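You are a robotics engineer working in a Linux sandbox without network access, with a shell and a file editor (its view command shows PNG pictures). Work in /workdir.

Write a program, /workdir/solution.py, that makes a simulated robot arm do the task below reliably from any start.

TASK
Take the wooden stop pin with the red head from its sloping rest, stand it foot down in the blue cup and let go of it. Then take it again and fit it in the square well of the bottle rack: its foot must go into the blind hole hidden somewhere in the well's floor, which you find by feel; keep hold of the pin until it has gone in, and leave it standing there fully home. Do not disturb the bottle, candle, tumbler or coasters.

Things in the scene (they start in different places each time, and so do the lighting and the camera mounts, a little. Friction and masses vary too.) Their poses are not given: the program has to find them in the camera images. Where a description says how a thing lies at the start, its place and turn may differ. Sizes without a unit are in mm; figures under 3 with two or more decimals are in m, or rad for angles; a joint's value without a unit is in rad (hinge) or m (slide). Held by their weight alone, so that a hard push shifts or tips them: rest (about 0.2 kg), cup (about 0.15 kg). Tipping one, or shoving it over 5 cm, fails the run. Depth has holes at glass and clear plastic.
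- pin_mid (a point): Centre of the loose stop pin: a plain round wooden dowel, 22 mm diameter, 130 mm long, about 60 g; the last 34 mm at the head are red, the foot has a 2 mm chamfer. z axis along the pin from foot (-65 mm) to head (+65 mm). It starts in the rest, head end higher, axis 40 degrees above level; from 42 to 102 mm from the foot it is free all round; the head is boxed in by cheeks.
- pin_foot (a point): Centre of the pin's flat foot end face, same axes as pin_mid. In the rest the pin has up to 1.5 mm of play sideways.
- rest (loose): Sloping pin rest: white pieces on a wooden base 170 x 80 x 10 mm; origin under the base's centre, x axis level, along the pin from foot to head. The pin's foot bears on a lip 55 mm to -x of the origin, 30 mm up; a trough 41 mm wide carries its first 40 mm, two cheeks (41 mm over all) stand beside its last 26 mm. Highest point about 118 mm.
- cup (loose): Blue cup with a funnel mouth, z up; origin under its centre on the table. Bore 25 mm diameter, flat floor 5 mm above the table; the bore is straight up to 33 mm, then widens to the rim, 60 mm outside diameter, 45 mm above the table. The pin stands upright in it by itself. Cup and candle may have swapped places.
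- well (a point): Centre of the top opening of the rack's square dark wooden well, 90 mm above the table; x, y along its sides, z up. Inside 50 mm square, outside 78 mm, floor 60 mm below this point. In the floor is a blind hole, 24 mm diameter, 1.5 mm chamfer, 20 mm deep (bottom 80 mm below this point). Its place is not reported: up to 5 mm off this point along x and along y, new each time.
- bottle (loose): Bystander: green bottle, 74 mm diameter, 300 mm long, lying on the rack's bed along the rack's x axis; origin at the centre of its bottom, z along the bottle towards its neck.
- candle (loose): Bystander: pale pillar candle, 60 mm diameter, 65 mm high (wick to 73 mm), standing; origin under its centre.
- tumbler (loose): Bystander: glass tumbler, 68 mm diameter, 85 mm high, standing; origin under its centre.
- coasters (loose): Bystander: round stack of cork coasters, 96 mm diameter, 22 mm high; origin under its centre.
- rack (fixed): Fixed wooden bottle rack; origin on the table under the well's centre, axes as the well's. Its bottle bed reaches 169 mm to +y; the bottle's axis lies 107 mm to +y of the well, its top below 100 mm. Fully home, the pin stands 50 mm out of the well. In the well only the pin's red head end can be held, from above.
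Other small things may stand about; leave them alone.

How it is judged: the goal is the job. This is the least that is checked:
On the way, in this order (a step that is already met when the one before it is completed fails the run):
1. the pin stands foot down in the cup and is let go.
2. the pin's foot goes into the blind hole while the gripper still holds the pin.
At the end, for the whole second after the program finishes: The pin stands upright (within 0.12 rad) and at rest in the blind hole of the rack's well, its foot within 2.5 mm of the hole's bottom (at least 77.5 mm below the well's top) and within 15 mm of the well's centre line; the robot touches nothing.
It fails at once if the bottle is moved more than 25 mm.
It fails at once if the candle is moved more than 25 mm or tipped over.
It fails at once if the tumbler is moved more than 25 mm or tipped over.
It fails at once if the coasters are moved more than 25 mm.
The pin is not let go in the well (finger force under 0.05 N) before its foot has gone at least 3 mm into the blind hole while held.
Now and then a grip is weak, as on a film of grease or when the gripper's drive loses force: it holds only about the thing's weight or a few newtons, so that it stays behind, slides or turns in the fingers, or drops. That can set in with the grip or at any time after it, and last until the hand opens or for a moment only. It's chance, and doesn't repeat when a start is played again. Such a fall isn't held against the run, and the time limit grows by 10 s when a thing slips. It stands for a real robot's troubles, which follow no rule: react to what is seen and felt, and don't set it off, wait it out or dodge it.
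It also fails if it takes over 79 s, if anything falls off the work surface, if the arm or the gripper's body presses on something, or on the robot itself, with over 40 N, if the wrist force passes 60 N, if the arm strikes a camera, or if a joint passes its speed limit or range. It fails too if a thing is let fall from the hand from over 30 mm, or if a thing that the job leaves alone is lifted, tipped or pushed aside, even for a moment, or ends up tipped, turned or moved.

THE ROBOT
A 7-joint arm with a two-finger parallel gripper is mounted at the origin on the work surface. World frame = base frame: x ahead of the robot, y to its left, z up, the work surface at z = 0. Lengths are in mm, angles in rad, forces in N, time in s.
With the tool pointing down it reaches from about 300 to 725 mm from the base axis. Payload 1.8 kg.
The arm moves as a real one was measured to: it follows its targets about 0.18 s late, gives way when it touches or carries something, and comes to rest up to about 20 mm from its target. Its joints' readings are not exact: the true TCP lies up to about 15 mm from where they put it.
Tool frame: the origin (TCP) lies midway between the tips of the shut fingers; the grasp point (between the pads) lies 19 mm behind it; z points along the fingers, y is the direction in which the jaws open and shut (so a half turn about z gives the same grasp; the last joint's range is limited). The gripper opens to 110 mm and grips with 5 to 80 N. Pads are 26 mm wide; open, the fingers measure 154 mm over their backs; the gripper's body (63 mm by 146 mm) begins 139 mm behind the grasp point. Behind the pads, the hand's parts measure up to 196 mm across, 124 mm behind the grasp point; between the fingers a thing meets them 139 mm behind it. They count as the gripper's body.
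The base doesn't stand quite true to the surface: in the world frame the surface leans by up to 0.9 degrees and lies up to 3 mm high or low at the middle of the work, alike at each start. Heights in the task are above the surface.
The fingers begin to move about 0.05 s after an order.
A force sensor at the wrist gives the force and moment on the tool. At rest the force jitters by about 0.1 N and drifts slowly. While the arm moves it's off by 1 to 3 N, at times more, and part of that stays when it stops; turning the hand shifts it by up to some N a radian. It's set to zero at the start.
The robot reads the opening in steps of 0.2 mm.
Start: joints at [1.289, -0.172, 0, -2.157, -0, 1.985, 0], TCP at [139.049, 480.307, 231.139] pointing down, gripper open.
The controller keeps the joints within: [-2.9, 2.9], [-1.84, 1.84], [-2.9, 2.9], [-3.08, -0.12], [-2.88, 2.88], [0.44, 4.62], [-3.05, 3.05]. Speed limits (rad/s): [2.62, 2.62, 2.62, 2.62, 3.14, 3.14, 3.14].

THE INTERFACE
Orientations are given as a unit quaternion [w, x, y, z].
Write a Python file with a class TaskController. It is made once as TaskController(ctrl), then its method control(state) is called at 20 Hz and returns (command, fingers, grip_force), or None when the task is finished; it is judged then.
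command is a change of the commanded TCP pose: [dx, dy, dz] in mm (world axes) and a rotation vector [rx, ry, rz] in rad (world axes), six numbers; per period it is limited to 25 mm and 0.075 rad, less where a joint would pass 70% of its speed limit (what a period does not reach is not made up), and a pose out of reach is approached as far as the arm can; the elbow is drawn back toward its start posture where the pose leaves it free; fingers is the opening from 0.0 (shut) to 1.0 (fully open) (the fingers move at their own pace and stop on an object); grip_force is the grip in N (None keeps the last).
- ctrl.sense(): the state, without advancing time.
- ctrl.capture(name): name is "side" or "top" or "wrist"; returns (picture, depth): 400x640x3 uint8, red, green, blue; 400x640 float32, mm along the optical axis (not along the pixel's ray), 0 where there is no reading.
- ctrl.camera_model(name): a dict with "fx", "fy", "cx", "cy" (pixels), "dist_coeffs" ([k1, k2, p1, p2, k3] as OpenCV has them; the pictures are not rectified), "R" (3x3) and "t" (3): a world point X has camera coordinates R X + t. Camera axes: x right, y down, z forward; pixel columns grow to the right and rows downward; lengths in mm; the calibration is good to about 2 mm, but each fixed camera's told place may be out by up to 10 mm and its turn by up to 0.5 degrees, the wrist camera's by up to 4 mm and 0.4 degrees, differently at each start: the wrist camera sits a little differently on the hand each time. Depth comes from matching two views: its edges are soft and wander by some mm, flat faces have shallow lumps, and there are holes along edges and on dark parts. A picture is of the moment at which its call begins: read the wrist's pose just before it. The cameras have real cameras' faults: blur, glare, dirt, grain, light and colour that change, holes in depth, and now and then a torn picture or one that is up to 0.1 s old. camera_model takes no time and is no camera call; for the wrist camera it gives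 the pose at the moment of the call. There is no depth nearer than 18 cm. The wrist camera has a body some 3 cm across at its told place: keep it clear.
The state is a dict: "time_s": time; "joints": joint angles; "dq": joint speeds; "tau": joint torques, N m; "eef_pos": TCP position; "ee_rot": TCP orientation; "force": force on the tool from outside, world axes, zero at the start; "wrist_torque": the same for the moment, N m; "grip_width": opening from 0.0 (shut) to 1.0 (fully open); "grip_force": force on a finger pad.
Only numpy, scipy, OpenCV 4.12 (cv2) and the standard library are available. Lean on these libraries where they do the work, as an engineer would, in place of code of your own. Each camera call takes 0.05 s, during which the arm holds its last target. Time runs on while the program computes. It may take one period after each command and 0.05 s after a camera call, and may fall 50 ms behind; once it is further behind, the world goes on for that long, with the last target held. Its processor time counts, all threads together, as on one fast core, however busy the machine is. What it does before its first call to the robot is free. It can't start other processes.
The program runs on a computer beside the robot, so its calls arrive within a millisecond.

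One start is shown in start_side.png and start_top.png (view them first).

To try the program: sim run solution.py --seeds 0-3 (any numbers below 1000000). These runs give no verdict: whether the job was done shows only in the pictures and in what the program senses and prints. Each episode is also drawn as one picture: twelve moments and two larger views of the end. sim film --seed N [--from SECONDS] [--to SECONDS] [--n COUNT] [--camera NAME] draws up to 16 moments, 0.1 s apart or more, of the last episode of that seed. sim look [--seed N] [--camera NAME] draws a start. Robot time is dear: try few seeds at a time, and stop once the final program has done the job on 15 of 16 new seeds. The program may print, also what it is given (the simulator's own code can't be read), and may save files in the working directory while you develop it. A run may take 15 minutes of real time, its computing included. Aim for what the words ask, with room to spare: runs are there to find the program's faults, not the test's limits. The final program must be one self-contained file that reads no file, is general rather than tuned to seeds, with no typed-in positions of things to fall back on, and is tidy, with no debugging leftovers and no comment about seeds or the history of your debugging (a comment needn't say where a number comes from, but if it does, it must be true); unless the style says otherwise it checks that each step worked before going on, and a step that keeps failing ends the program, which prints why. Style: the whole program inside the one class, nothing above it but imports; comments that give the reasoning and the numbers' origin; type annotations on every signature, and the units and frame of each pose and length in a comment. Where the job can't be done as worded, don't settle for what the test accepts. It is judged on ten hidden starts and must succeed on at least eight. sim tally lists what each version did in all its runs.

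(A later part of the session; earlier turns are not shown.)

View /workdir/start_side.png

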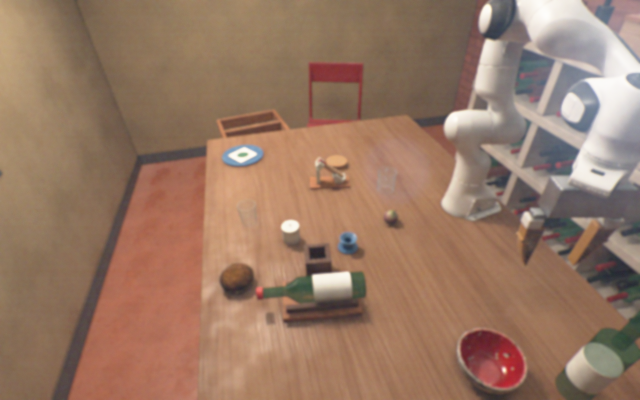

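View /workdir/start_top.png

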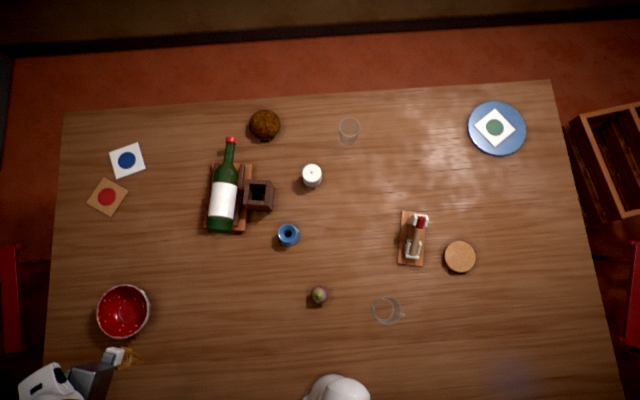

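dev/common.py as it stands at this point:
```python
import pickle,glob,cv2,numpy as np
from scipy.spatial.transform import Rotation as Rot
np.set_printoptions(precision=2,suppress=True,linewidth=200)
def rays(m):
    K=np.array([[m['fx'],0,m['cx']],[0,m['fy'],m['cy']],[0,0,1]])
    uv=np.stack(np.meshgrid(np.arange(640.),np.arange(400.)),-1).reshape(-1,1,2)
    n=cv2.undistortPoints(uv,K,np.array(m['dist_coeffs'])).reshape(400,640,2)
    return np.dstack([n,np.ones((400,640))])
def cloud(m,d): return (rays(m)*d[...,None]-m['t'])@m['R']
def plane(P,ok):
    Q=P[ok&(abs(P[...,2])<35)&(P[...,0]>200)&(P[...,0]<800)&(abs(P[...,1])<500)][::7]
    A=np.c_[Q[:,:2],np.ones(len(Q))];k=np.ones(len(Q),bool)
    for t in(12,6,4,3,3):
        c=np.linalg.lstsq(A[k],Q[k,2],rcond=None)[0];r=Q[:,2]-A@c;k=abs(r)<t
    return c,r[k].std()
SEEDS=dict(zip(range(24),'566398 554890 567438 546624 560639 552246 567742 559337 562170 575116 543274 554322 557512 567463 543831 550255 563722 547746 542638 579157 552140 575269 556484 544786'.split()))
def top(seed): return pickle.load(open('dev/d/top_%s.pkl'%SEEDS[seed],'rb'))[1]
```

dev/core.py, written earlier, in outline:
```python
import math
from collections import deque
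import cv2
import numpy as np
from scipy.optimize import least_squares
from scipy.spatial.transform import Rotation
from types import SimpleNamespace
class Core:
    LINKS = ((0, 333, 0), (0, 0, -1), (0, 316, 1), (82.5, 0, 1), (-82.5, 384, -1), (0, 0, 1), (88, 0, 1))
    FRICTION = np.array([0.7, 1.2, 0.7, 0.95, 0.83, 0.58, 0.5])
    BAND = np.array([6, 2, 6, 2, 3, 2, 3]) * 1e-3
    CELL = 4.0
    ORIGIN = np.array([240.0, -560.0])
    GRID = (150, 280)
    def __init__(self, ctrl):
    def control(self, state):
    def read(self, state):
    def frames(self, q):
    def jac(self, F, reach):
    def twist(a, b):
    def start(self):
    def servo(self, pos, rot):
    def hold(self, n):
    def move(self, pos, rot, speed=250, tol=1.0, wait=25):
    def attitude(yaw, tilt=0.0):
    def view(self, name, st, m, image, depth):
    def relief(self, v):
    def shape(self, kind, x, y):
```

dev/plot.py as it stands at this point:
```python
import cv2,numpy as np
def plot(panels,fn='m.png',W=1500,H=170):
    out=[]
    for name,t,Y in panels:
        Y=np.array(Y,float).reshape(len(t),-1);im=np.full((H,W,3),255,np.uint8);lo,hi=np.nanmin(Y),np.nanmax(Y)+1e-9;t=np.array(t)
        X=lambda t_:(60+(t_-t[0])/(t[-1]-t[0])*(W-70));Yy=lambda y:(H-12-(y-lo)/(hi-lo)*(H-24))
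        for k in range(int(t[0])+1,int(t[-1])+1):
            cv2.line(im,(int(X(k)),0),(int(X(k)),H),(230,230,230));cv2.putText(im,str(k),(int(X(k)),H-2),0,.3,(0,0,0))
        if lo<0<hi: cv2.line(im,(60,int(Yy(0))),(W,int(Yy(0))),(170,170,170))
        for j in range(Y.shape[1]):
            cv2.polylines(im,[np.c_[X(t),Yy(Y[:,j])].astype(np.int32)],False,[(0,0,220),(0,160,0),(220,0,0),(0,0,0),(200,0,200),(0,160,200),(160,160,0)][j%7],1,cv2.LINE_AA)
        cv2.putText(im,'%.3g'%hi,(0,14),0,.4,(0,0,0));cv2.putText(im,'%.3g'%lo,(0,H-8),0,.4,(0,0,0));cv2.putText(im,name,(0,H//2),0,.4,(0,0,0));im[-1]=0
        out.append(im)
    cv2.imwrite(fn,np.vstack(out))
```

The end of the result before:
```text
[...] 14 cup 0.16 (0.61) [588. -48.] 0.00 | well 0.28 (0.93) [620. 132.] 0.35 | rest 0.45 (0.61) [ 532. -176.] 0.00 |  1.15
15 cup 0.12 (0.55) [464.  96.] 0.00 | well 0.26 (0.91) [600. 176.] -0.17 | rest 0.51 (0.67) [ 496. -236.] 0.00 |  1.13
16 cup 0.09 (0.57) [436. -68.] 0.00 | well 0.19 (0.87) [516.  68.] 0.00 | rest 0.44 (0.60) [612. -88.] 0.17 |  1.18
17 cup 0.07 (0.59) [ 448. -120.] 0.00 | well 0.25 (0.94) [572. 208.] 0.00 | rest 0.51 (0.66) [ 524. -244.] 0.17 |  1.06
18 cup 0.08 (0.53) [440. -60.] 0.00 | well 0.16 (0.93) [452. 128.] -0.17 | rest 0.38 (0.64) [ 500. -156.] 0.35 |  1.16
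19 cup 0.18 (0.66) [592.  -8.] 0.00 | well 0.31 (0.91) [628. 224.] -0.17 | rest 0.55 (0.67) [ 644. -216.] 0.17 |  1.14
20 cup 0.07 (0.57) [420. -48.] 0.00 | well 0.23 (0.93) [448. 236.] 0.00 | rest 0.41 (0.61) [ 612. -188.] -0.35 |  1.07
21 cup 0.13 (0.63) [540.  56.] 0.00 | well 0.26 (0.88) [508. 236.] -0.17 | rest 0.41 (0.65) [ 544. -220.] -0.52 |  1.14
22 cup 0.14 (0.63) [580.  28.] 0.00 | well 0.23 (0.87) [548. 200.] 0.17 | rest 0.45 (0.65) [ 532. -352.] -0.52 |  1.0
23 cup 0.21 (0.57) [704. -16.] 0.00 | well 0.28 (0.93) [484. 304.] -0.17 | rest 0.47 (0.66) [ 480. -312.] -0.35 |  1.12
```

```bash
cd /workdir; cat > dev/p2_tail.py <<'E'

import pickle
class TaskController(Core):
    def control(s,st):
        c=super().control(st)
        s.log.append((dict(st),s.refs[-1][0],s.err if hasattr(s,'err') else np.zeros(6)))
        if c is None: pickle.dump((s.log,s.shots),open('/workdir/dev/d/look_%s.pkl'%s.key,'wb'))
        return c
    log=[];shots=[]
    def shot(s,n):
        st=s.ctrl.sense(); m=s.ctrl.camera_model(n); im,d=s.ctrl.capture(n); s.shots.append((n,dict(st),m,im,d)); return s.shots[-1]
    def job(s):
        s.start()
        sh=s.shot('top');s.key='%.0f'%(abs(sh[2]['t'][1])*1000);s.shot('wrist')
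        H=s.relief(s.view(*sh))
        cup=s.match(H,'cup',[0]);well=s.match(H,'well',np.arange(-2,2)*np.pi/8);rest=s.match(H,'rest',np.arange(-4,5)*np.pi/18)
        for (c,xy,yaw,_),z,op in((well,150,110),(cup,130,50),(rest,150,50)):
            R=s.attitude(yaw);s.opening=op
            yield from s.move(np.r_[xy,z]-R.apply([82,-18,0]),R,300)
            yield from s.hold(4);s.shot('wrist');s.shot('wrist')
        yield from s.move(np.r_[xy,z],R)
        yield from s.hold(4);s.shot('wrist');s.opening=0
        yield from s.hold(8);s.shot('wrist')
E
cat dev/core.py dev/p2_tail.py > dev/p2.py; sim run dev/p2.py --seeds 2,6,8,11,18 | grep -v drawn
```

```text
seed 2: ran (11.42 s, 0.07 s of it while the program computed)
  peaks (forces smoothed over 0.04 s; joint_speed as a share of its limit): {'wrist_N': 1.82, 'joint_speed': 0.38}
seed 6: ran (11.23 s, 0.08 s of it while the program computed)
  peaks (forces smoothed over 0.04 s; joint_speed as a share of its limit): {'wrist_N': 1.83, 'joint_speed': 0.36}
seed 8: ran (10.72 s, 0.07 s of it while the program computed)
  peaks (forces smoothed over 0.04 s; joint_speed as a share of its limit): {'wrist_N': 2.16, 'joint_speed': 0.24}
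seed 11: ran (11.43 s, 0.08 s of it while the program computed)
  peaks (forces smoothed over 0.04 s; joint_speed as a share of its limit): {'wrist_N': 1.69, 'joint_speed': 0.32}
seed 18: ran (11.21 s, 0.06 s of it while the program computed)
  peaks (forces smoothed over 0.04 s; joint_speed as a share of its limit): {'wrist_N': 2.02, 'joint_speed': 0.4}
5 run
```

```bash
cd /workdir; cat > dev/a7.py <<'E'
from common import *
from core import Core
from plot import plot
Core.job=lambda s:None
rows=[];fr=[]
for s in (2,6,8,11,18):
    log,sh=pickle.load(open('dev/d/look_%s.pkl'%SEEDS[s],'rb'));c=Core(None);r=[]
    for i in (2,4,6):
        v=c.view(*sh[i]);print(s,v.plane*[1000,1000,1],end=' ')
        hv=cv2.applyColorMap(np.clip(v.height*2,0,255).astype(np.uint8),cv2.COLORMAP_TURBO);hv[~v.valid]=0
        r+=[v.image[20:250,210:440,::-1],hv[20:250,210:440]]
    print()
    rows.append(np.hstack(r))
    f=[]
    for i in (1,4,9):
        im,d=sh[i][3:5];dv=cv2.applyColorMap(np.clip((d-175)*4,0,255).astype(np.uint8),cv2.COLORMAP_TURBO);dv[d==0]=0
        sl=np.s_[200:270,240:450] if i==1 else np.s_[200:270,280:400]
        f.append(np.vstack([im[sl][...,::-1],dv[sl]]))
    fr.append(cv2.resize(np.hstack(f),None,fx=3,fy=3,interpolation=cv2.INTER_NEAREST))
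cv2.imwrite('m1.png',np.vstack(rows));cv2.imwrite('m2.png',np.vstack(fr[:4]))
t=[l[0]['time_s'] for l in log];E=np.array([l[2] for l in log])
plot([('p',t,(E[:,:3]*1000).clip(-8,8)),('r',t,E[:,3:].clip(-.02,.02)),('F',t,[l[0]['force'] for l in log])],H=250)
E
python3 dev/a7.py
```

View /workdir/m1.png

View /workdir/m2.png

View /workdir/m.png

```text
2 [ 11.23 -21.49   0.07] 2 [  8.01 -27.57  -1.87] 2 [ -6.42 -32.66  -2.39] 
6 [  8.17 -14.69   2.13] 6 [ -0.43 -22.54   2.27] 6 [ -9.12 -29.23   1.92] 
8 [ 14.56 -11.22   1.5 ] 8 [ -0.57 -29.29   0.05] 8 [ -4.48 -29.8    0.24] 
11 [ 11.08 -15.57   1.48] 11 [  8.94 -19.74   0.49] 11 [-10.87 -33.02  -2.47] 
18 [ 10.98 -14.35   2.58] 18 [  3.41 -21.76   1.81] 18 [ -2.75 -25.86   0.85]
```

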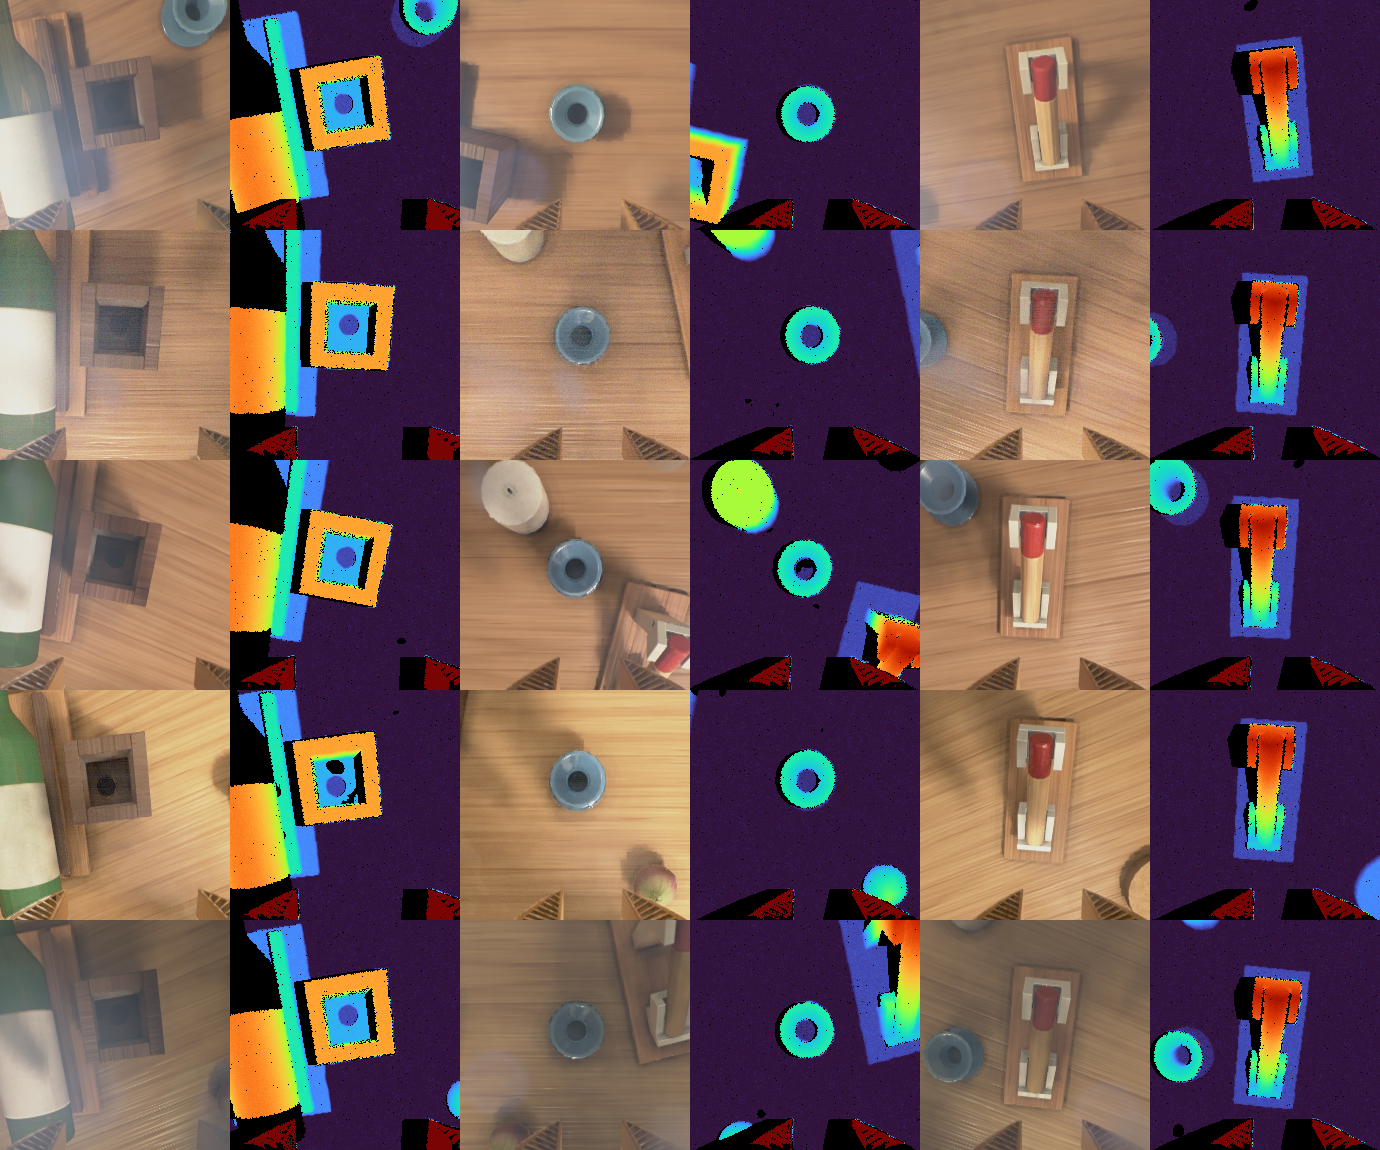

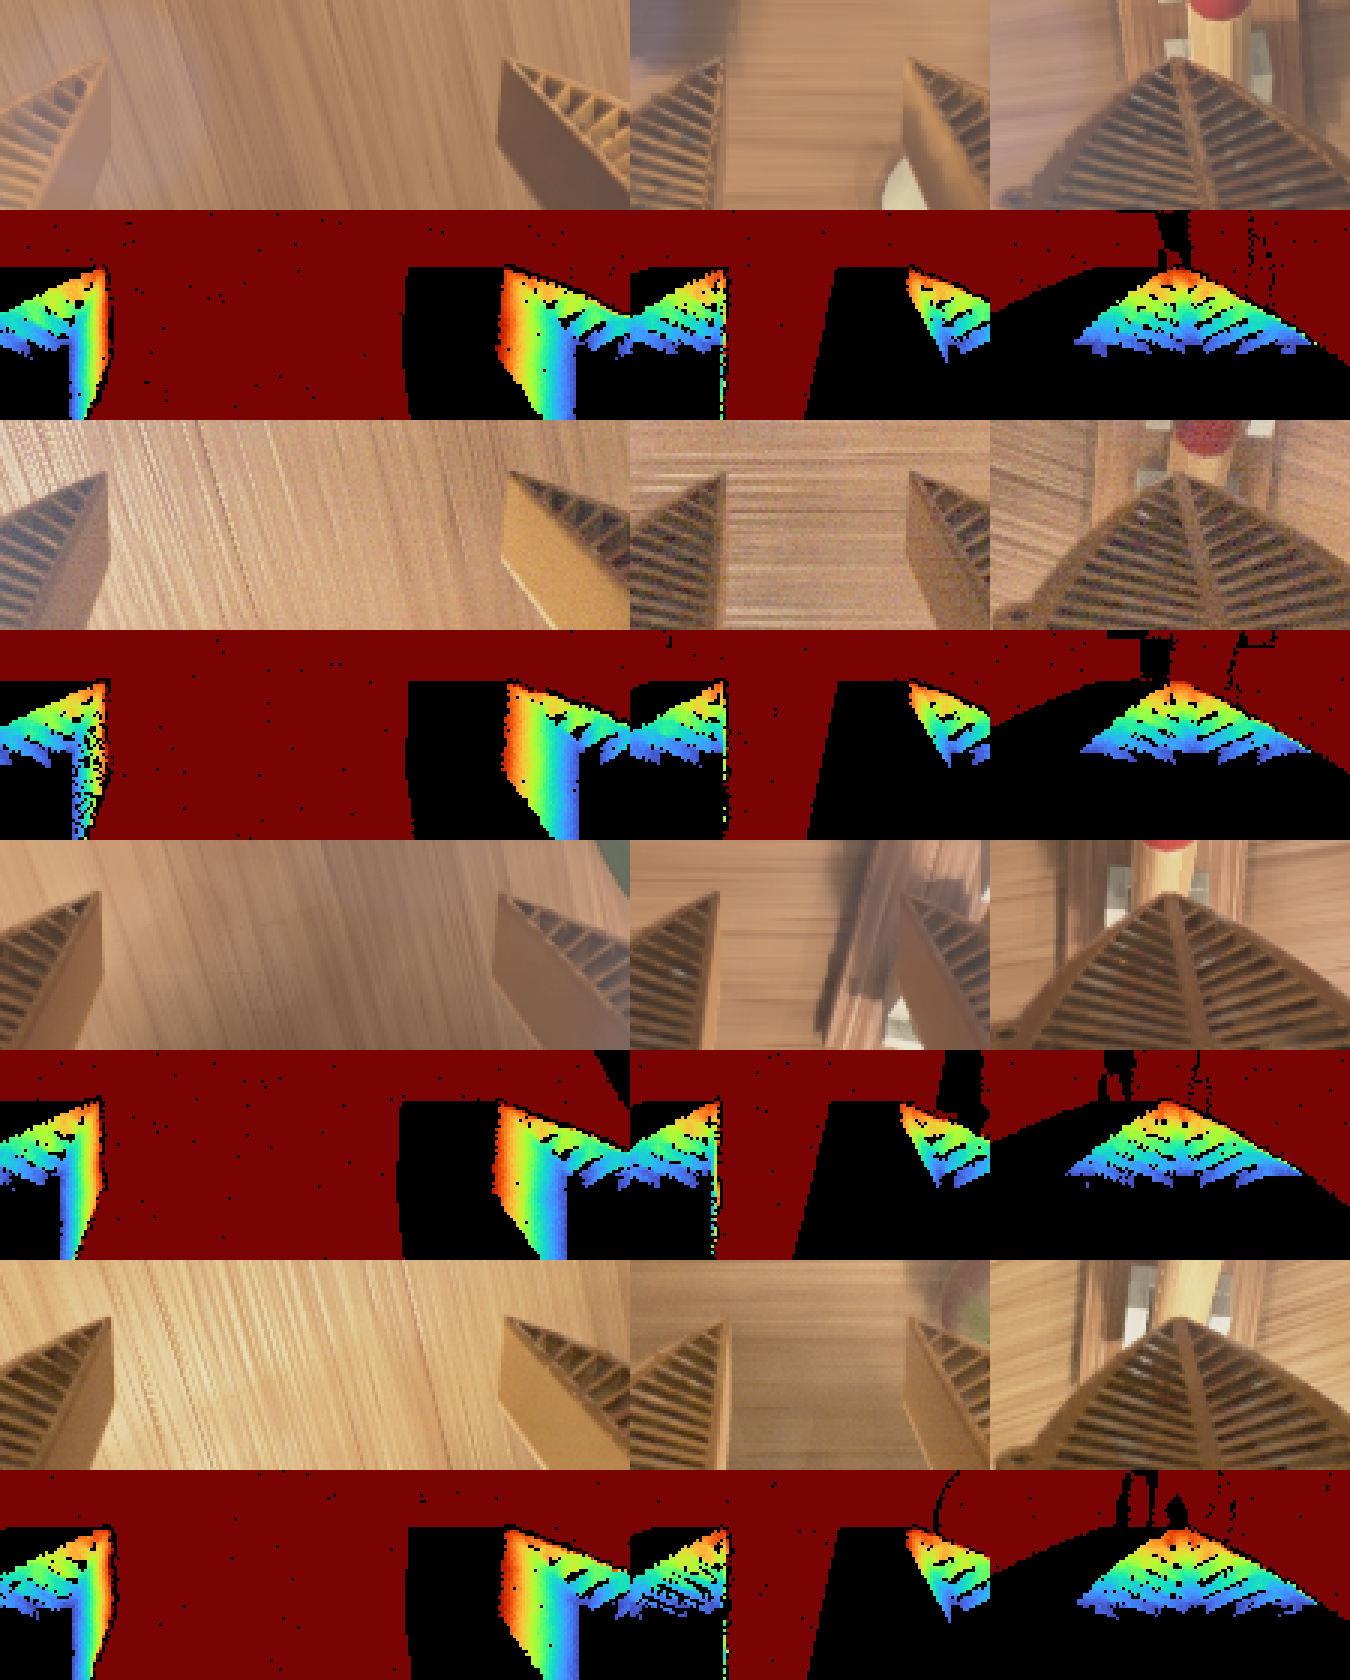

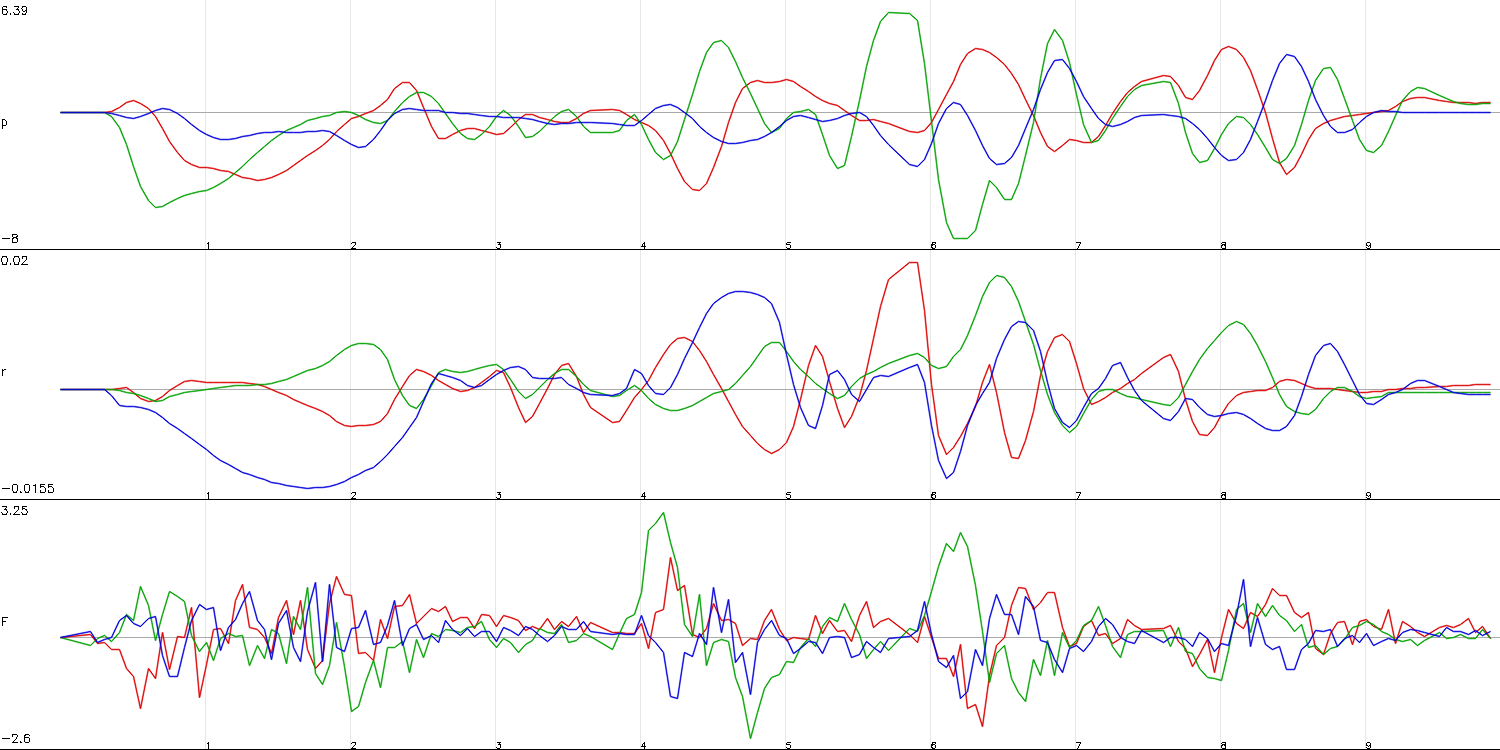

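```bash
cd /workdir; cat > dev/a8.py <<'E'
from common import *
from core import Core
Core.job=lambda s:None
ims=[]
for s in (2,6,8,11,18):
    log,sh=pickle.load(open('dev/d/look_%s.pkl'%SEEDS[s],'rb'));c=Core(None)
    for i in (1,2,3):
        n,st,m,im,d=sh[i];P=cloud(m,d)[(d>0)&(d<250)]
        Q=Rot.from_quat(st['ee_rot'],scalar_first=True).inv().apply(P-st['eef_pos'])
        Q=Q[(abs(Q[:,0])<25)&(abs(abs(Q[:,1])-62)<18)]
        o=[]
        for sg in(-1,1):
            F=Q[Q[:,1]*sg>0];I=F[(abs(F[:,0])<6)&(F[:,2]<-8)&(F[:,2]>-35)];y=np.median(I[:,1]);J=F[abs(F[:,1]-y)<1.2]
            B=J[(J[:,2]<-10)&(J[:,2]>-32)]
            o+=[y,*np.percentile(B[:,0],[2,98]),np.percentile(J[:,2],98),np.percentile(F[:,0],90)]
        print(s,st['grip_width'],np.array(o))
    im=np.zeros((400,1000,3),np.uint8)
    for q in Q:
        k=0 if q[1]<0 else 1
        cv2.circle(im,(int(125+k*250+q[0]*6),int(330+q[2]*6)),1,(255,255,255));cv2.circle(im,(int(600+k*250+(abs(q[1])-55)*6),int(330+q[2]*6)),1,(255,255,255))
    cv2.line(im,(0,330),(1000,330),(0,0,255))
    for x in(125-78,125+78,375-78,375+78,600,850):cv2.line(im,(x,0),(x,400),(0,0,255))
    ims.append(im)
cv2.imwrite('m.png',np.vstack(ims[:3]))
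# rest height map in its own frame
log,sh=pickle.load(open('dev/d/look_%s.pkl'%SEEDS[8],'rb'));v=c.view(*sh[6]);st=sh[6][1]
R=Rot.from_quat(st['ee_rot'],scalar_first=True);P=v.points[v.valid];h=v.height[v.valid];Q=R.inv().apply(P-st['eef_pos']);k=(h>5)&(abs(Q[:,0]-82)<100)&(abs(Q[:,1]+18)<50)
im=np.zeros((1100,1000,3),np.uint8)
for q,z in zip(Q[k],h[k]):
    col=(0,255,0) if abs(q[1]+18+5)<8 else (255,255,255)
    cv2.circle(im,(int(500+(q[0]-82)*4),int(550-z*4)),1,col);cv2.circle(im,(int(500+(q[0]-82)*4),int(800+(q[1]+18)*4)),1,(int(z*2),int(z*2),255))
cv2.imwrite('m1.png',im)
E
python3 dev/a8.py
```

View /workdir/m.png

View /workdir/m1.png

```text
2 1.0 [-54.43 -13.46   9.85  -4.61   9.67  55.8  -15.34   9.43  -3.47   9.13]
2 1.0 [-54.39 -14.55   9.77  -4.14   9.67  55.79 -14.97   9.26  -3.2    8.98]
2 1.0 [-54.4  -14.89   9.81  -4.26   9.7   55.64 -15.4    9.25  -3.44   9.08]
6 1.0 [-54.2  -11.86  11.89  -5.12  11.87  56.46 -12.5   11.93  -5.48  11.72]
6 1.0 [-54.13 -14.09  11.94  -7.57  11.76  56.36 -12.56  11.7   -5.02  11.74]
6 1.0 [-54.02 -12.62  12.12  -4.02  11.84  56.51 -12.58  11.81  -5.51  11.72]
8 1.0 [-56.09 -12.43  11.68  -5.48  11.42  53.71 -13.21  10.79  -4.33  10.56]
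8 1.0 [-56.16 -12.69  11.58  -2.12  11.34  53.69 -13.34  11.04  -4.29  10.7 ]
8 1.0 [-55.92 -11.69  11.73  -2.35  11.36  53.75 -13.51  11.11  -4.08  10.75]
11 1.0 [-53.54 -13.56   9.33  -3.34   9.23  56.48 -15.67   9.21  -2.43   9.05]
11 1.0 [-53.41 -14.23   8.96  -1.93   9.16  56.48 -15.46   9.16  -1.78   9.11]
11 1.0 [-53.55 -13.34   9.57  -2.6    9.29  56.42 -15.28   9.59  -1.92   9.09]
18 1.0 [-54.55 -15.01  10.1   -6.52  10.04  55.65 -15.38   9.31  -5.34   9.26]
18 1.0 [-54.59 -13.86  10.22  -4.61  10.05  55.77 -15.45   9.46  -5.7    9.24]
18 1.0 [-54.73 -13.57  10.4   -4.99  10.08  55.65 -15.36   9.3   -5.46   9.25]
```

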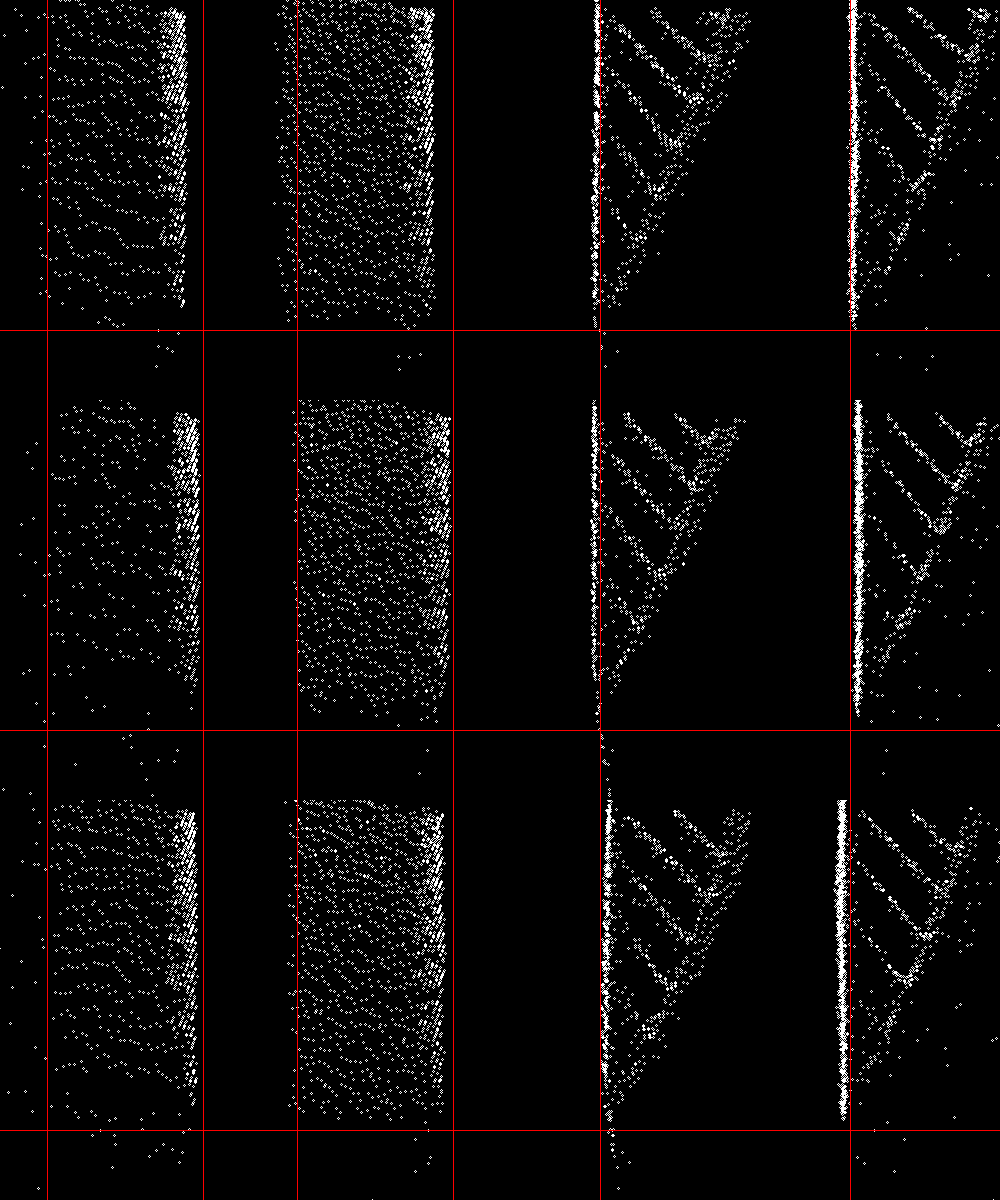

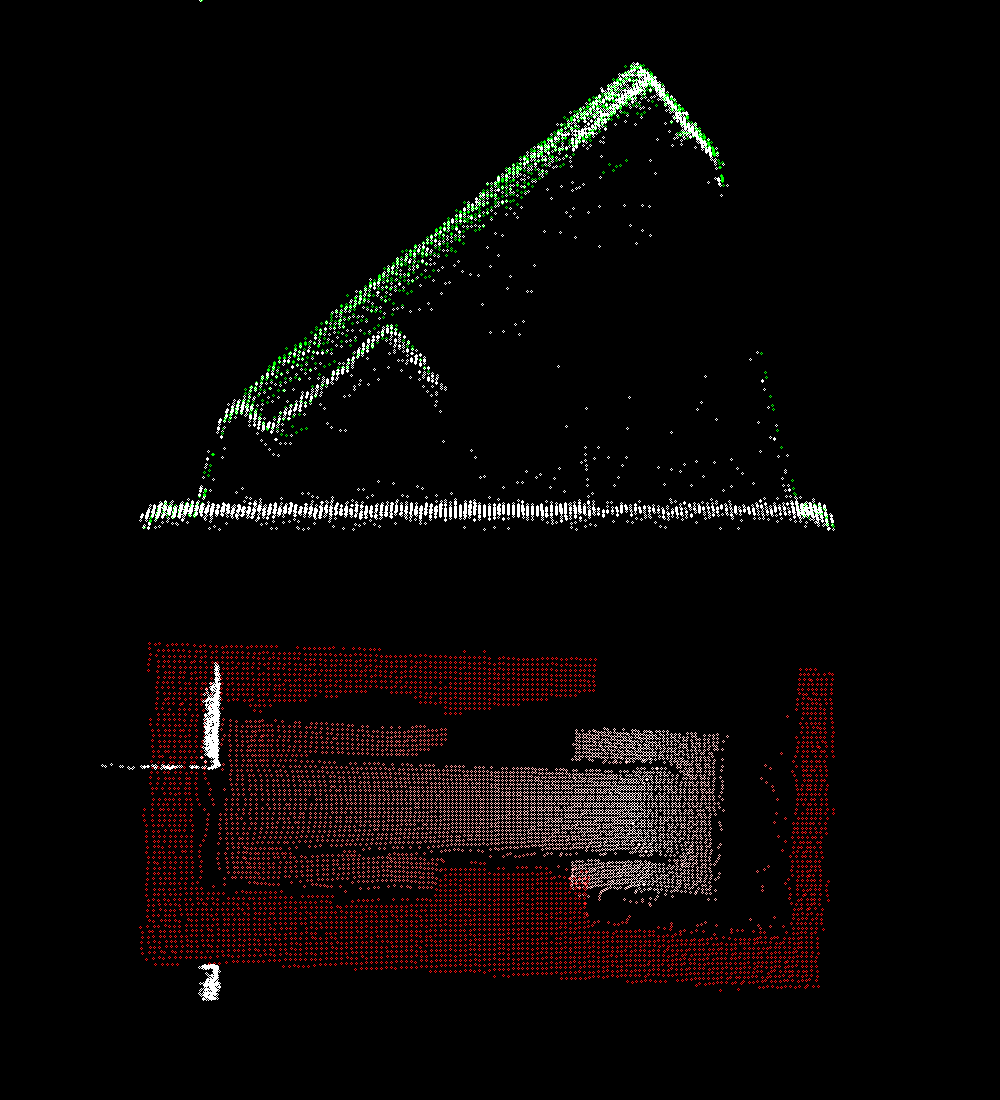

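```bash
cd /workdir; cat > dev/a9.py <<'E'
from common import *
from core import Core
from scipy.optimize import least_squares
Core.job=lambda s:None
c=Core(None)
log,sh=pickle.load(open('dev/d/look_%s.pkl'%SEEDS[6],'rb'));v=c.view(*sh[4]);P=v.points[v.valid];h=v.height[v.valid]
n=np.r_[-v.plane[:2],1];xy=P[:,:2]-h[:,None]*n[:2];k=(h>30)&(h<50)&(np.linalg.norm(xy-[576,-88],axis=1)<50);o=xy[k].mean(0)
for it in range(3):
    r=np.linalg.norm(xy-o,axis=1);k=(h>33)&(r>15)&(r<25);A=np.c_[(xy[k]-o)/r[k,None],r[k],np.ones(k.sum())];w=np.linalg.lstsq(A,h[k],rcond=None)[0];o=o-w[:2]/w[2]
print([(a,round(float(np.median(h[abs(r-a)<.5])),1)) for a in range(9,34) if (abs(r-a)<.5).any()])
def ik(p,R,yaw):
    az=np.arctan2(p[1],p[0]);q=np.array([az,0,0,-2.1,0,2.1,az-yaw])
    for i in range(40):
        F=c.frames(q);e=c.twist((F[6,:3,3]+348.3*F[6,:3,2],Rot.from_matrix(F[6,:3,:3])),(p,R));J=c.jac(F,348.3);J[:,2]=0
        d=J.T@np.linalg.solve(J@J.T+1e-3*np.eye(6),e);q+=d/max(1,abs(d).max()/.4)
    return q,np.linalg.norm(e)
for r in(410,550,705):
  for t in(50,65):
    for y in(0,30,45,60,75,90,110,130):
        q,e=ik(np.array([r,0,62.]),c.attitude(np.radians(y),np.radians(t)),np.radians(y));print(r,t,y,q,round(e,3))
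E
python3 dev/a9.py
```

```text
[(9, 5.0), (10, 5.0), (11, 5.4), (12, 11.7), (13, 32.2), (14, 35.0), (15, 36.3), (16, 37.3), (17, 38.1), (18, 39.0), (19, 39.6), (20, 40.6), (21, 41.4), (22, 42.2), (23, 43.1), (24, 43.9), (25, 44.5), (26, 44.8), (27, 44.7), (28, 44.5), (29, 43.0), (30, 32.5), (31, 25.1), (32, 18.6), (33, 10.4)]
410 50 0 [ 0.    0.38  0.   -3.25  0.    4.5   0.  ] 0.0
410 50 30 [-0.34 -0.33  0.   -3.04  1.88  2.48 -2.6 ] 0.0
410 50 45 [-0.5  -0.19  0.   -2.91  1.48  2.31 -2.58] 0.0
410 50 60 [-0.57 -0.05  0.   -2.74  1.18  2.17 -2.59] 0.0
410 50 75 [-0.57  0.09  0.   -2.55  0.96  2.04 -2.6 ] 0.0
410 50 90 [-0.54  0.22  0.   -2.35  0.77  1.91 -2.63] 0.0
410 50 110 [-0.45  0.38  0.   -2.09  0.57  1.73 -2.69] 0.0
410 50 130 [-0.34  0.52  0.   -1.85  0.4   1.57 -2.78] 0.0
410 65 0 [ 0.    1.02  0.   -3.04  0.    5.2   0.  ] 0.0
410 65 30 [-0.67 -0.06  0.   -3.05  1.88  2.06 -2.97] 0.0
410 65 45 [-0.75  0.07  0.   -2.85  1.51  2.   -2.9 ] 0.0
410 65 60 [-0.75  0.2   0.   -2.64  1.22  1.92 -2.83] 0.0
410 65 75 [-0.71  0.33  0.   -2.42  1.    1.81 -2.77] 0.0
410 65 90 [-0.64  0.46  0.   -2.19  0.82  1.68 -2.75] 0.0
410 65 110 [-0.53  0.63  0.   -1.87  0.62  1.49 -2.75] 0.0
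410 65 130 [-0.39  0.79  0.   -1.56  0.45  1.29 -2.79] 0.0
550 50 0 [ 0.    0.31  0.   -2.91  0.    4.1  -0.  ] 0.0
550 50 30 [-0.2   0.03  0.   -2.63  1.97  2.56 -2.56] 0.0
550 50 45 [-0.32  0.12  0.   -2.53  1.56  2.39 -2.47] 0.0
550 50 60 [-0.4   0.23  0.   -2.36  1.25  2.21 -2.44] 0.0
550 50 75 [-0.43  0.36  0.   -2.15  1.    2.03 -2.44] 0.0
550 50 90 [-0.42  0.51  0.   -1.91  0.81  1.84 -2.46] 0.0
550 50 110 [-0.37  0.71  0.   -1.54  0.61  1.58 -2.52] 0.0
550 50 130 [-0.29  0.96  0.   -1.09  0.45  1.3  -2.61] 0.0
550 65 0 [ 0.    0.72  0.   -2.82  0.    4.68  0.  ] 0.0
550 65 30 [-0.38  0.16  0.   -2.7   2.1   2.17 -2.87] 0.0
550 65 45 [-0.49  0.27  0.   -2.53  1.69  2.08 -2.76] 0.0
550 65 60 [-0.54  0.4   0.   -2.31  1.36  1.96 -2.67] 0.0
550 65 75 [-0.55  0.54  0.   -2.05  1.1   1.8  -2.6 ] 0.0
550 65 90 [-0.52  0.71  0.   -1.74  0.91  1.61 -2.55] 0.0
550 65 110 [-0.44  0.98  0.   -1.24  0.72  1.31 -2.52] 0.0
550 65 130 [-0.35  1.36  0.   -0.54  0.61  0.92 -2.5 ] 0.021
705 50 0 [ 0.    0.48  0.   -2.45  0.    3.8  -0.  ] 0.0
705 50 30 [-0.12  0.37  0.   -2.16  1.84  2.64 -2.33] 0.0
705 50 45 [-0.23  0.44  0.   -2.06  1.47  2.43 -2.24] 0.0
705 50 60 [-0.31  0.55  0.   -1.86  1.19  2.2  -2.21] 0.0
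705 50 75 [-0.35  0.71  0.   -1.58  0.97  1.96 -2.2 ] 0.0
705 50 90 [-0.35  0.94  0.   -1.17  0.81  1.68 -2.2 ] 0.0
705 50 110 [-0.32  1.26  0.   -0.58  0.67  1.28 -2.24] 0.045
705 50 130 [-0.25  1.29  0.   -0.5   0.51  1.1  -2.46] 0.119
705 65 0 [ 0.    0.73  0.   -2.42  0.    4.28 -0.  ] 0.0
705 65 30 [-0.24  0.43  0.   -2.24  2.13  2.31 -2.7 ] 0.0
705 65 45 [-0.34  0.53  0.   -2.08  1.72  2.17 -2.55] 0.0
705 65 60 [-0.41  0.67  0.   -1.83  1.39  1.98 -2.44] 0.0
705 65 75 [-0.43  0.87  0.   -1.47  1.14  1.76 -2.34] 0.0
705 65 90 [-0.43  1.19  0.   -0.89  0.98  1.45 -2.22] 0.0
705 65 110 [-0.38  1.32  0.   -0.61  0.81  1.15 -2.28] 0.09
705 65 130 [-0.3   1.36  0.   -0.5   0.63  0.94 -2.46] 0.177
```

```bash
cd /workdir; cat > dev/a10.py <<'E'
from common import *
from core import Core
from scipy.optimize import least_squares
np.set_printoptions(precision=4)
Core.job=lambda s:None
def cupfit(v,o):
    P=v.points[v.valid];h=v.height[v.valid];n=np.r_[-v.plane[:2],1];n/=np.linalg.norm(n);xy=P[:,:2]-h[:,None]*n[:2]
    k=(h>33)&(h<48)&(np.linalg.norm(xy-o,axis=1)<48)
    if k.sum()<500: return None
    o=np.median(xy[k],0);xy,h=xy[k],h[k]
    def f(o):
        r=np.linalg.norm(xy-o,axis=1);return np.minimum(abs(h-np.interp(r,[12.5,25.5],[34,45]))*.77+np.maximum(r-30,0)+np.maximum(12.5-r,0),abs(r-30)+np.maximum(42-h,0))
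    r=least_squares(f,o,loss='cauchy')
    if np.median(r.fun)>1: return None
    return np.r_[r.x,v.plane@np.r_[r.x,1]]+40*n
runs=[(s,'dev/d/look_%s.pkl'%SEEDS[s],cup) for s,cup in((2,(692,76)),(6,(576,-88)),(8,(620,-104)),(11,(412,112)),(18,(440,-60)))]+[(0,glob.glob('dev/d/probe_*')[0],(520,-68)),(1,glob.glob('dev/d/ident_*')[0],(568,-20))]
obs=[]
for k,(s,f,cup) in enumerate(runs):
    c=Core(None)
    for sh in pickle.load(open(f,'rb'))[1]:
        if sh[0]!='wrist':continue
        v=c.view(*sh);st=sh[1];R=Rot.from_quat(st['ee_rot'],scalar_first=True);n=np.r_[-v.plane[:2],1];n/=np.linalg.norm(n)
        p=st['eef_pos'];x=cupfit(v,np.array(cup))
        obs.append((k,st['joints'],R.inv().apply(n),p[2]-v.plane@np.r_[p[:2],1],None if x is None else R.inv().apply(x-p)))
        if x is not None: print(s,np.round(p),np.round(x,1))
N=len(runs)
def res(x,per):
    out=[];pl=x[7:10];n0=np.r_[-pl[:2],1];n0/=np.linalg.norm(n0);cups={}
    for k,q,n,h,cup in obs:
        m=x[10+13*k:23+13*k];F=c.frames(q+x[:7]+m[6:]*per)[6];R=F[:3,:3];p=F[:3,3]+348.3*F[:3,2];Rm=Rot.from_rotvec(m[:3]).as_matrix()
        nw=R@Rm@n;out+=list((nw-n0)[:2]/.001)+[(p+R@m[3:6]-[0,0,pl[2]])@n0-h]
        if cup is not None: cups.setdefault(k,[]).append(p+R@(Rm@cup+m[3:6]))
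    n1=len(out)
    for v in cups.values(): out+=list((np.array(v)-np.mean(v,0))[:,:2].ravel()/.5)
    res.s=(np.std(out[:n1]),np.std(out[n1:])*.5)
    return np.r_[out,x[:7]/.02,(x[10:].reshape(N,13)/np.array([.004]*3+[1.5]*3+[.005]*7)).ravel()]
res(np.zeros(10+13*N),0);print(res.s)
for per in(0,1):
    r=least_squares(res,np.zeros(10+13*N),args=(per,),x_scale='jac');print(r.x[:10],r.cost,res.s);print(r.x[10:].reshape(N,13))
E
python3 dev/a10.py
```

```text
2 [545. 212. 150.] [687.4  69.5  46.3]
2 [544. 213. 150.] [687.3  69.7  46.3]
2 [610.  57. 130.] [684.6  65.4  41.8]
2 [609.  57. 130.] [684.7  65.4  41.9]
2 [ 508. -260.  150.] [677.1  62.5  31.2]
2 [ 509. -260.  150.] [676.9  62.6  31.3]
2 [ 592. -256.  149.] [678.   61.2  31. ]
2 [ 592. -254.  149.] [677.9  61.1  31. ]
6 [438. 114. 151.] [585.6 -95.7  48.3]
6 [438. 114. 151.] [585.9 -95.8  48.3]
6 [ 495. -104.  131.] [579.3 -99.3  44.3]
6 [ 495. -104.  131.] [579.4 -99.2  44.3]
6 [ 552. -282.  150.] [ 574.3 -103.5   39.7]
6 [ 552. -281.  150.] [ 574.4 -103.3   39.7]
6 [ 624. -236.  150.] [ 576.3 -104.1   40.9]
6 [ 625. -235.  150.] [ 576.3 -104.5   40.9]
8 [ 539. -117.  129.] [ 619.8 -104.2   42.8]
8 [ 539. -117.  129.] [ 619.8 -104.1   42.7]
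8 [ 434. -189.  151.] [ 618.  -104.6   40.6]
8 [ 434. -189.  151.] [ 618.1 -104.5   40.6]
8 [ 516. -188.  150.] [ 618.  -105.6   40.7]
8 [ 516. -187.  150.] [ 618.2 -105.5   40.7]
11 [415. 299. 151.] [433.1 106.8  44.6]
11 [415. 299. 151.] [433.1 107.   44.6]
11 [330.  95. 130.] [430.  104.5  42.3]
11 [330.  95. 130.] [430.  104.6  42.3]
11 [ 428. -285.  150.] [419.   96.9  29.8]
11 [ 428. -284.  150.] [419.1  96.5  29.8]
11 [ 512. -295.  149.] [419.5  94.9  29.4]
18 [369. 144. 151.] [443.  -71.7  48.5]
18 [369. 144. 151.] [443.1 -71.8  48.5]
18 [359. -84. 132.] [438.2 -75.9  45. ]
18 [359. -85. 133.] [438.2 -76.   45. ]
18 [ 427. -203.  150.] [435.3 -80.   41.7]
18 [ 427. -203.  150.] [435.4 -79.9  41.8]
18 [ 499. -158.  150.] [435.9 -80.9  42.6]
18 [ 499. -157.  150.] [436.3 -80.4  42.6]
0 [495. 126. 227.] [523.9 -79.9  46.5]
0 [481.  49. 177.] [521.4 -79.4  45.7]
0 [ 477. -200.  197.] [513.8 -83.4  41.4]
0 [ 476. -201.  150.] [513.7 -82.   41.4]
0 [ 478. -199.  150.] [513.8 -82.2  41.5]
0 [ 479. -195.  150.] [513.9 -82.3  41.5]
0 [457.  29. 182.] [519.9 -69.7  45.7]
(np.float64(13.108212340562735), np.float64(3.913380131750905))
[ 0.      0.002   0.0057 -0.0063  0.0248 -0.0075 -0.0044 -0.0107 -0.0028  3.4936] 27.14631034196767 (np.float64(0.29791185113836016), np.float64(0.23055498890139242))
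[[ 0.004  -0.0013 -0.0021  2.2738 -1.0815 -0.2207  0.     -0.      0.      0.     -0.     -0.     -0.    ]
 [-0.0012  0.0014  0.0014  0.2082 -0.8493  1.7361  0.     -0.     -0.      0.      0.     -0.     -0.    ]
 [ 0.0042  0.0006 -0.001   0.2377  0.1571  0.5397 -0.     -0.      0.     -0.     -0.      0.      0.    ]
 [ 0.0066  0.0005 -0.0005  1.7441 -0.1911 -1.4035 -0.     -0.     -0.     -0.      0.      0.     -0.    ]
 [ 0.0008 -0.0004 -0.0008  1.4414 -1.1153  1.3453 -0.      0.      0.      0.      0.      0.     -0.    ]
 [-0.0045  0.0007  0.0033  1.6327 -0.0904  0.7239  0.     -0.     -0.     -0.      0.     -0.     -0.    ]
 [-0.0001  0.0003 -0.0005  1.1551 -0.1193 -0.1303  0.      0.      0.      0.      0.      0.      0.    ]]
[ 0.      0.0027  0.0061 -0.0072  0.025  -0.0056 -0.0045 -0.0108 -0.0029  3.0484] 20.5642724887518 (np.float64(0.23700820483333954), np.float64(0.18931608278772633))
[[ 0.0036 -0.0007 -0.001   1.9468 -0.8769 -0.353  -0.0001 -0.0013 -0.0003 -0.0014  0.0001 -0.0008 -0.0016]
 [-0.0007  0.0016  0.0009  0.4973 -0.936   0.9014 -0.0002  0.0028 -0.001   0.0015 -0.0001  0.0008  0.0014]
 [ 0.0035 -0.0003 -0.0006  0.3807  0.2126  0.3495 -0.      0.0001  0.0003 -0.0003  0.0009  0.0008 -0.001 ]
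 [ 0.0061  0.0004 -0.0004  1.6108  0.0316 -1.6155 -0.0001 -0.001  -0.0001 -0.0014  0.0003  0.0002 -0.0007]
 [ 0.001  -0.0014 -0.0006  1.6931 -1.0745  1.0565  0.0001  0.0007  0.0019 -0.0004  0.0006  0.0016 -0.0009]
 [-0.0042  0.0005  0.0016  1.5273 -0.0842  0.9958  0.0002 -0.0002 -0.0006  0.0009 -0.0007 -0.0012  0.0025]
 [-0.0007 -0.0001 -0.      0.8902 -0.0854  0.3312  0.0001 -0.001   0.0001  0.0007  0.0006 -0.0017 -0.    ]]
```

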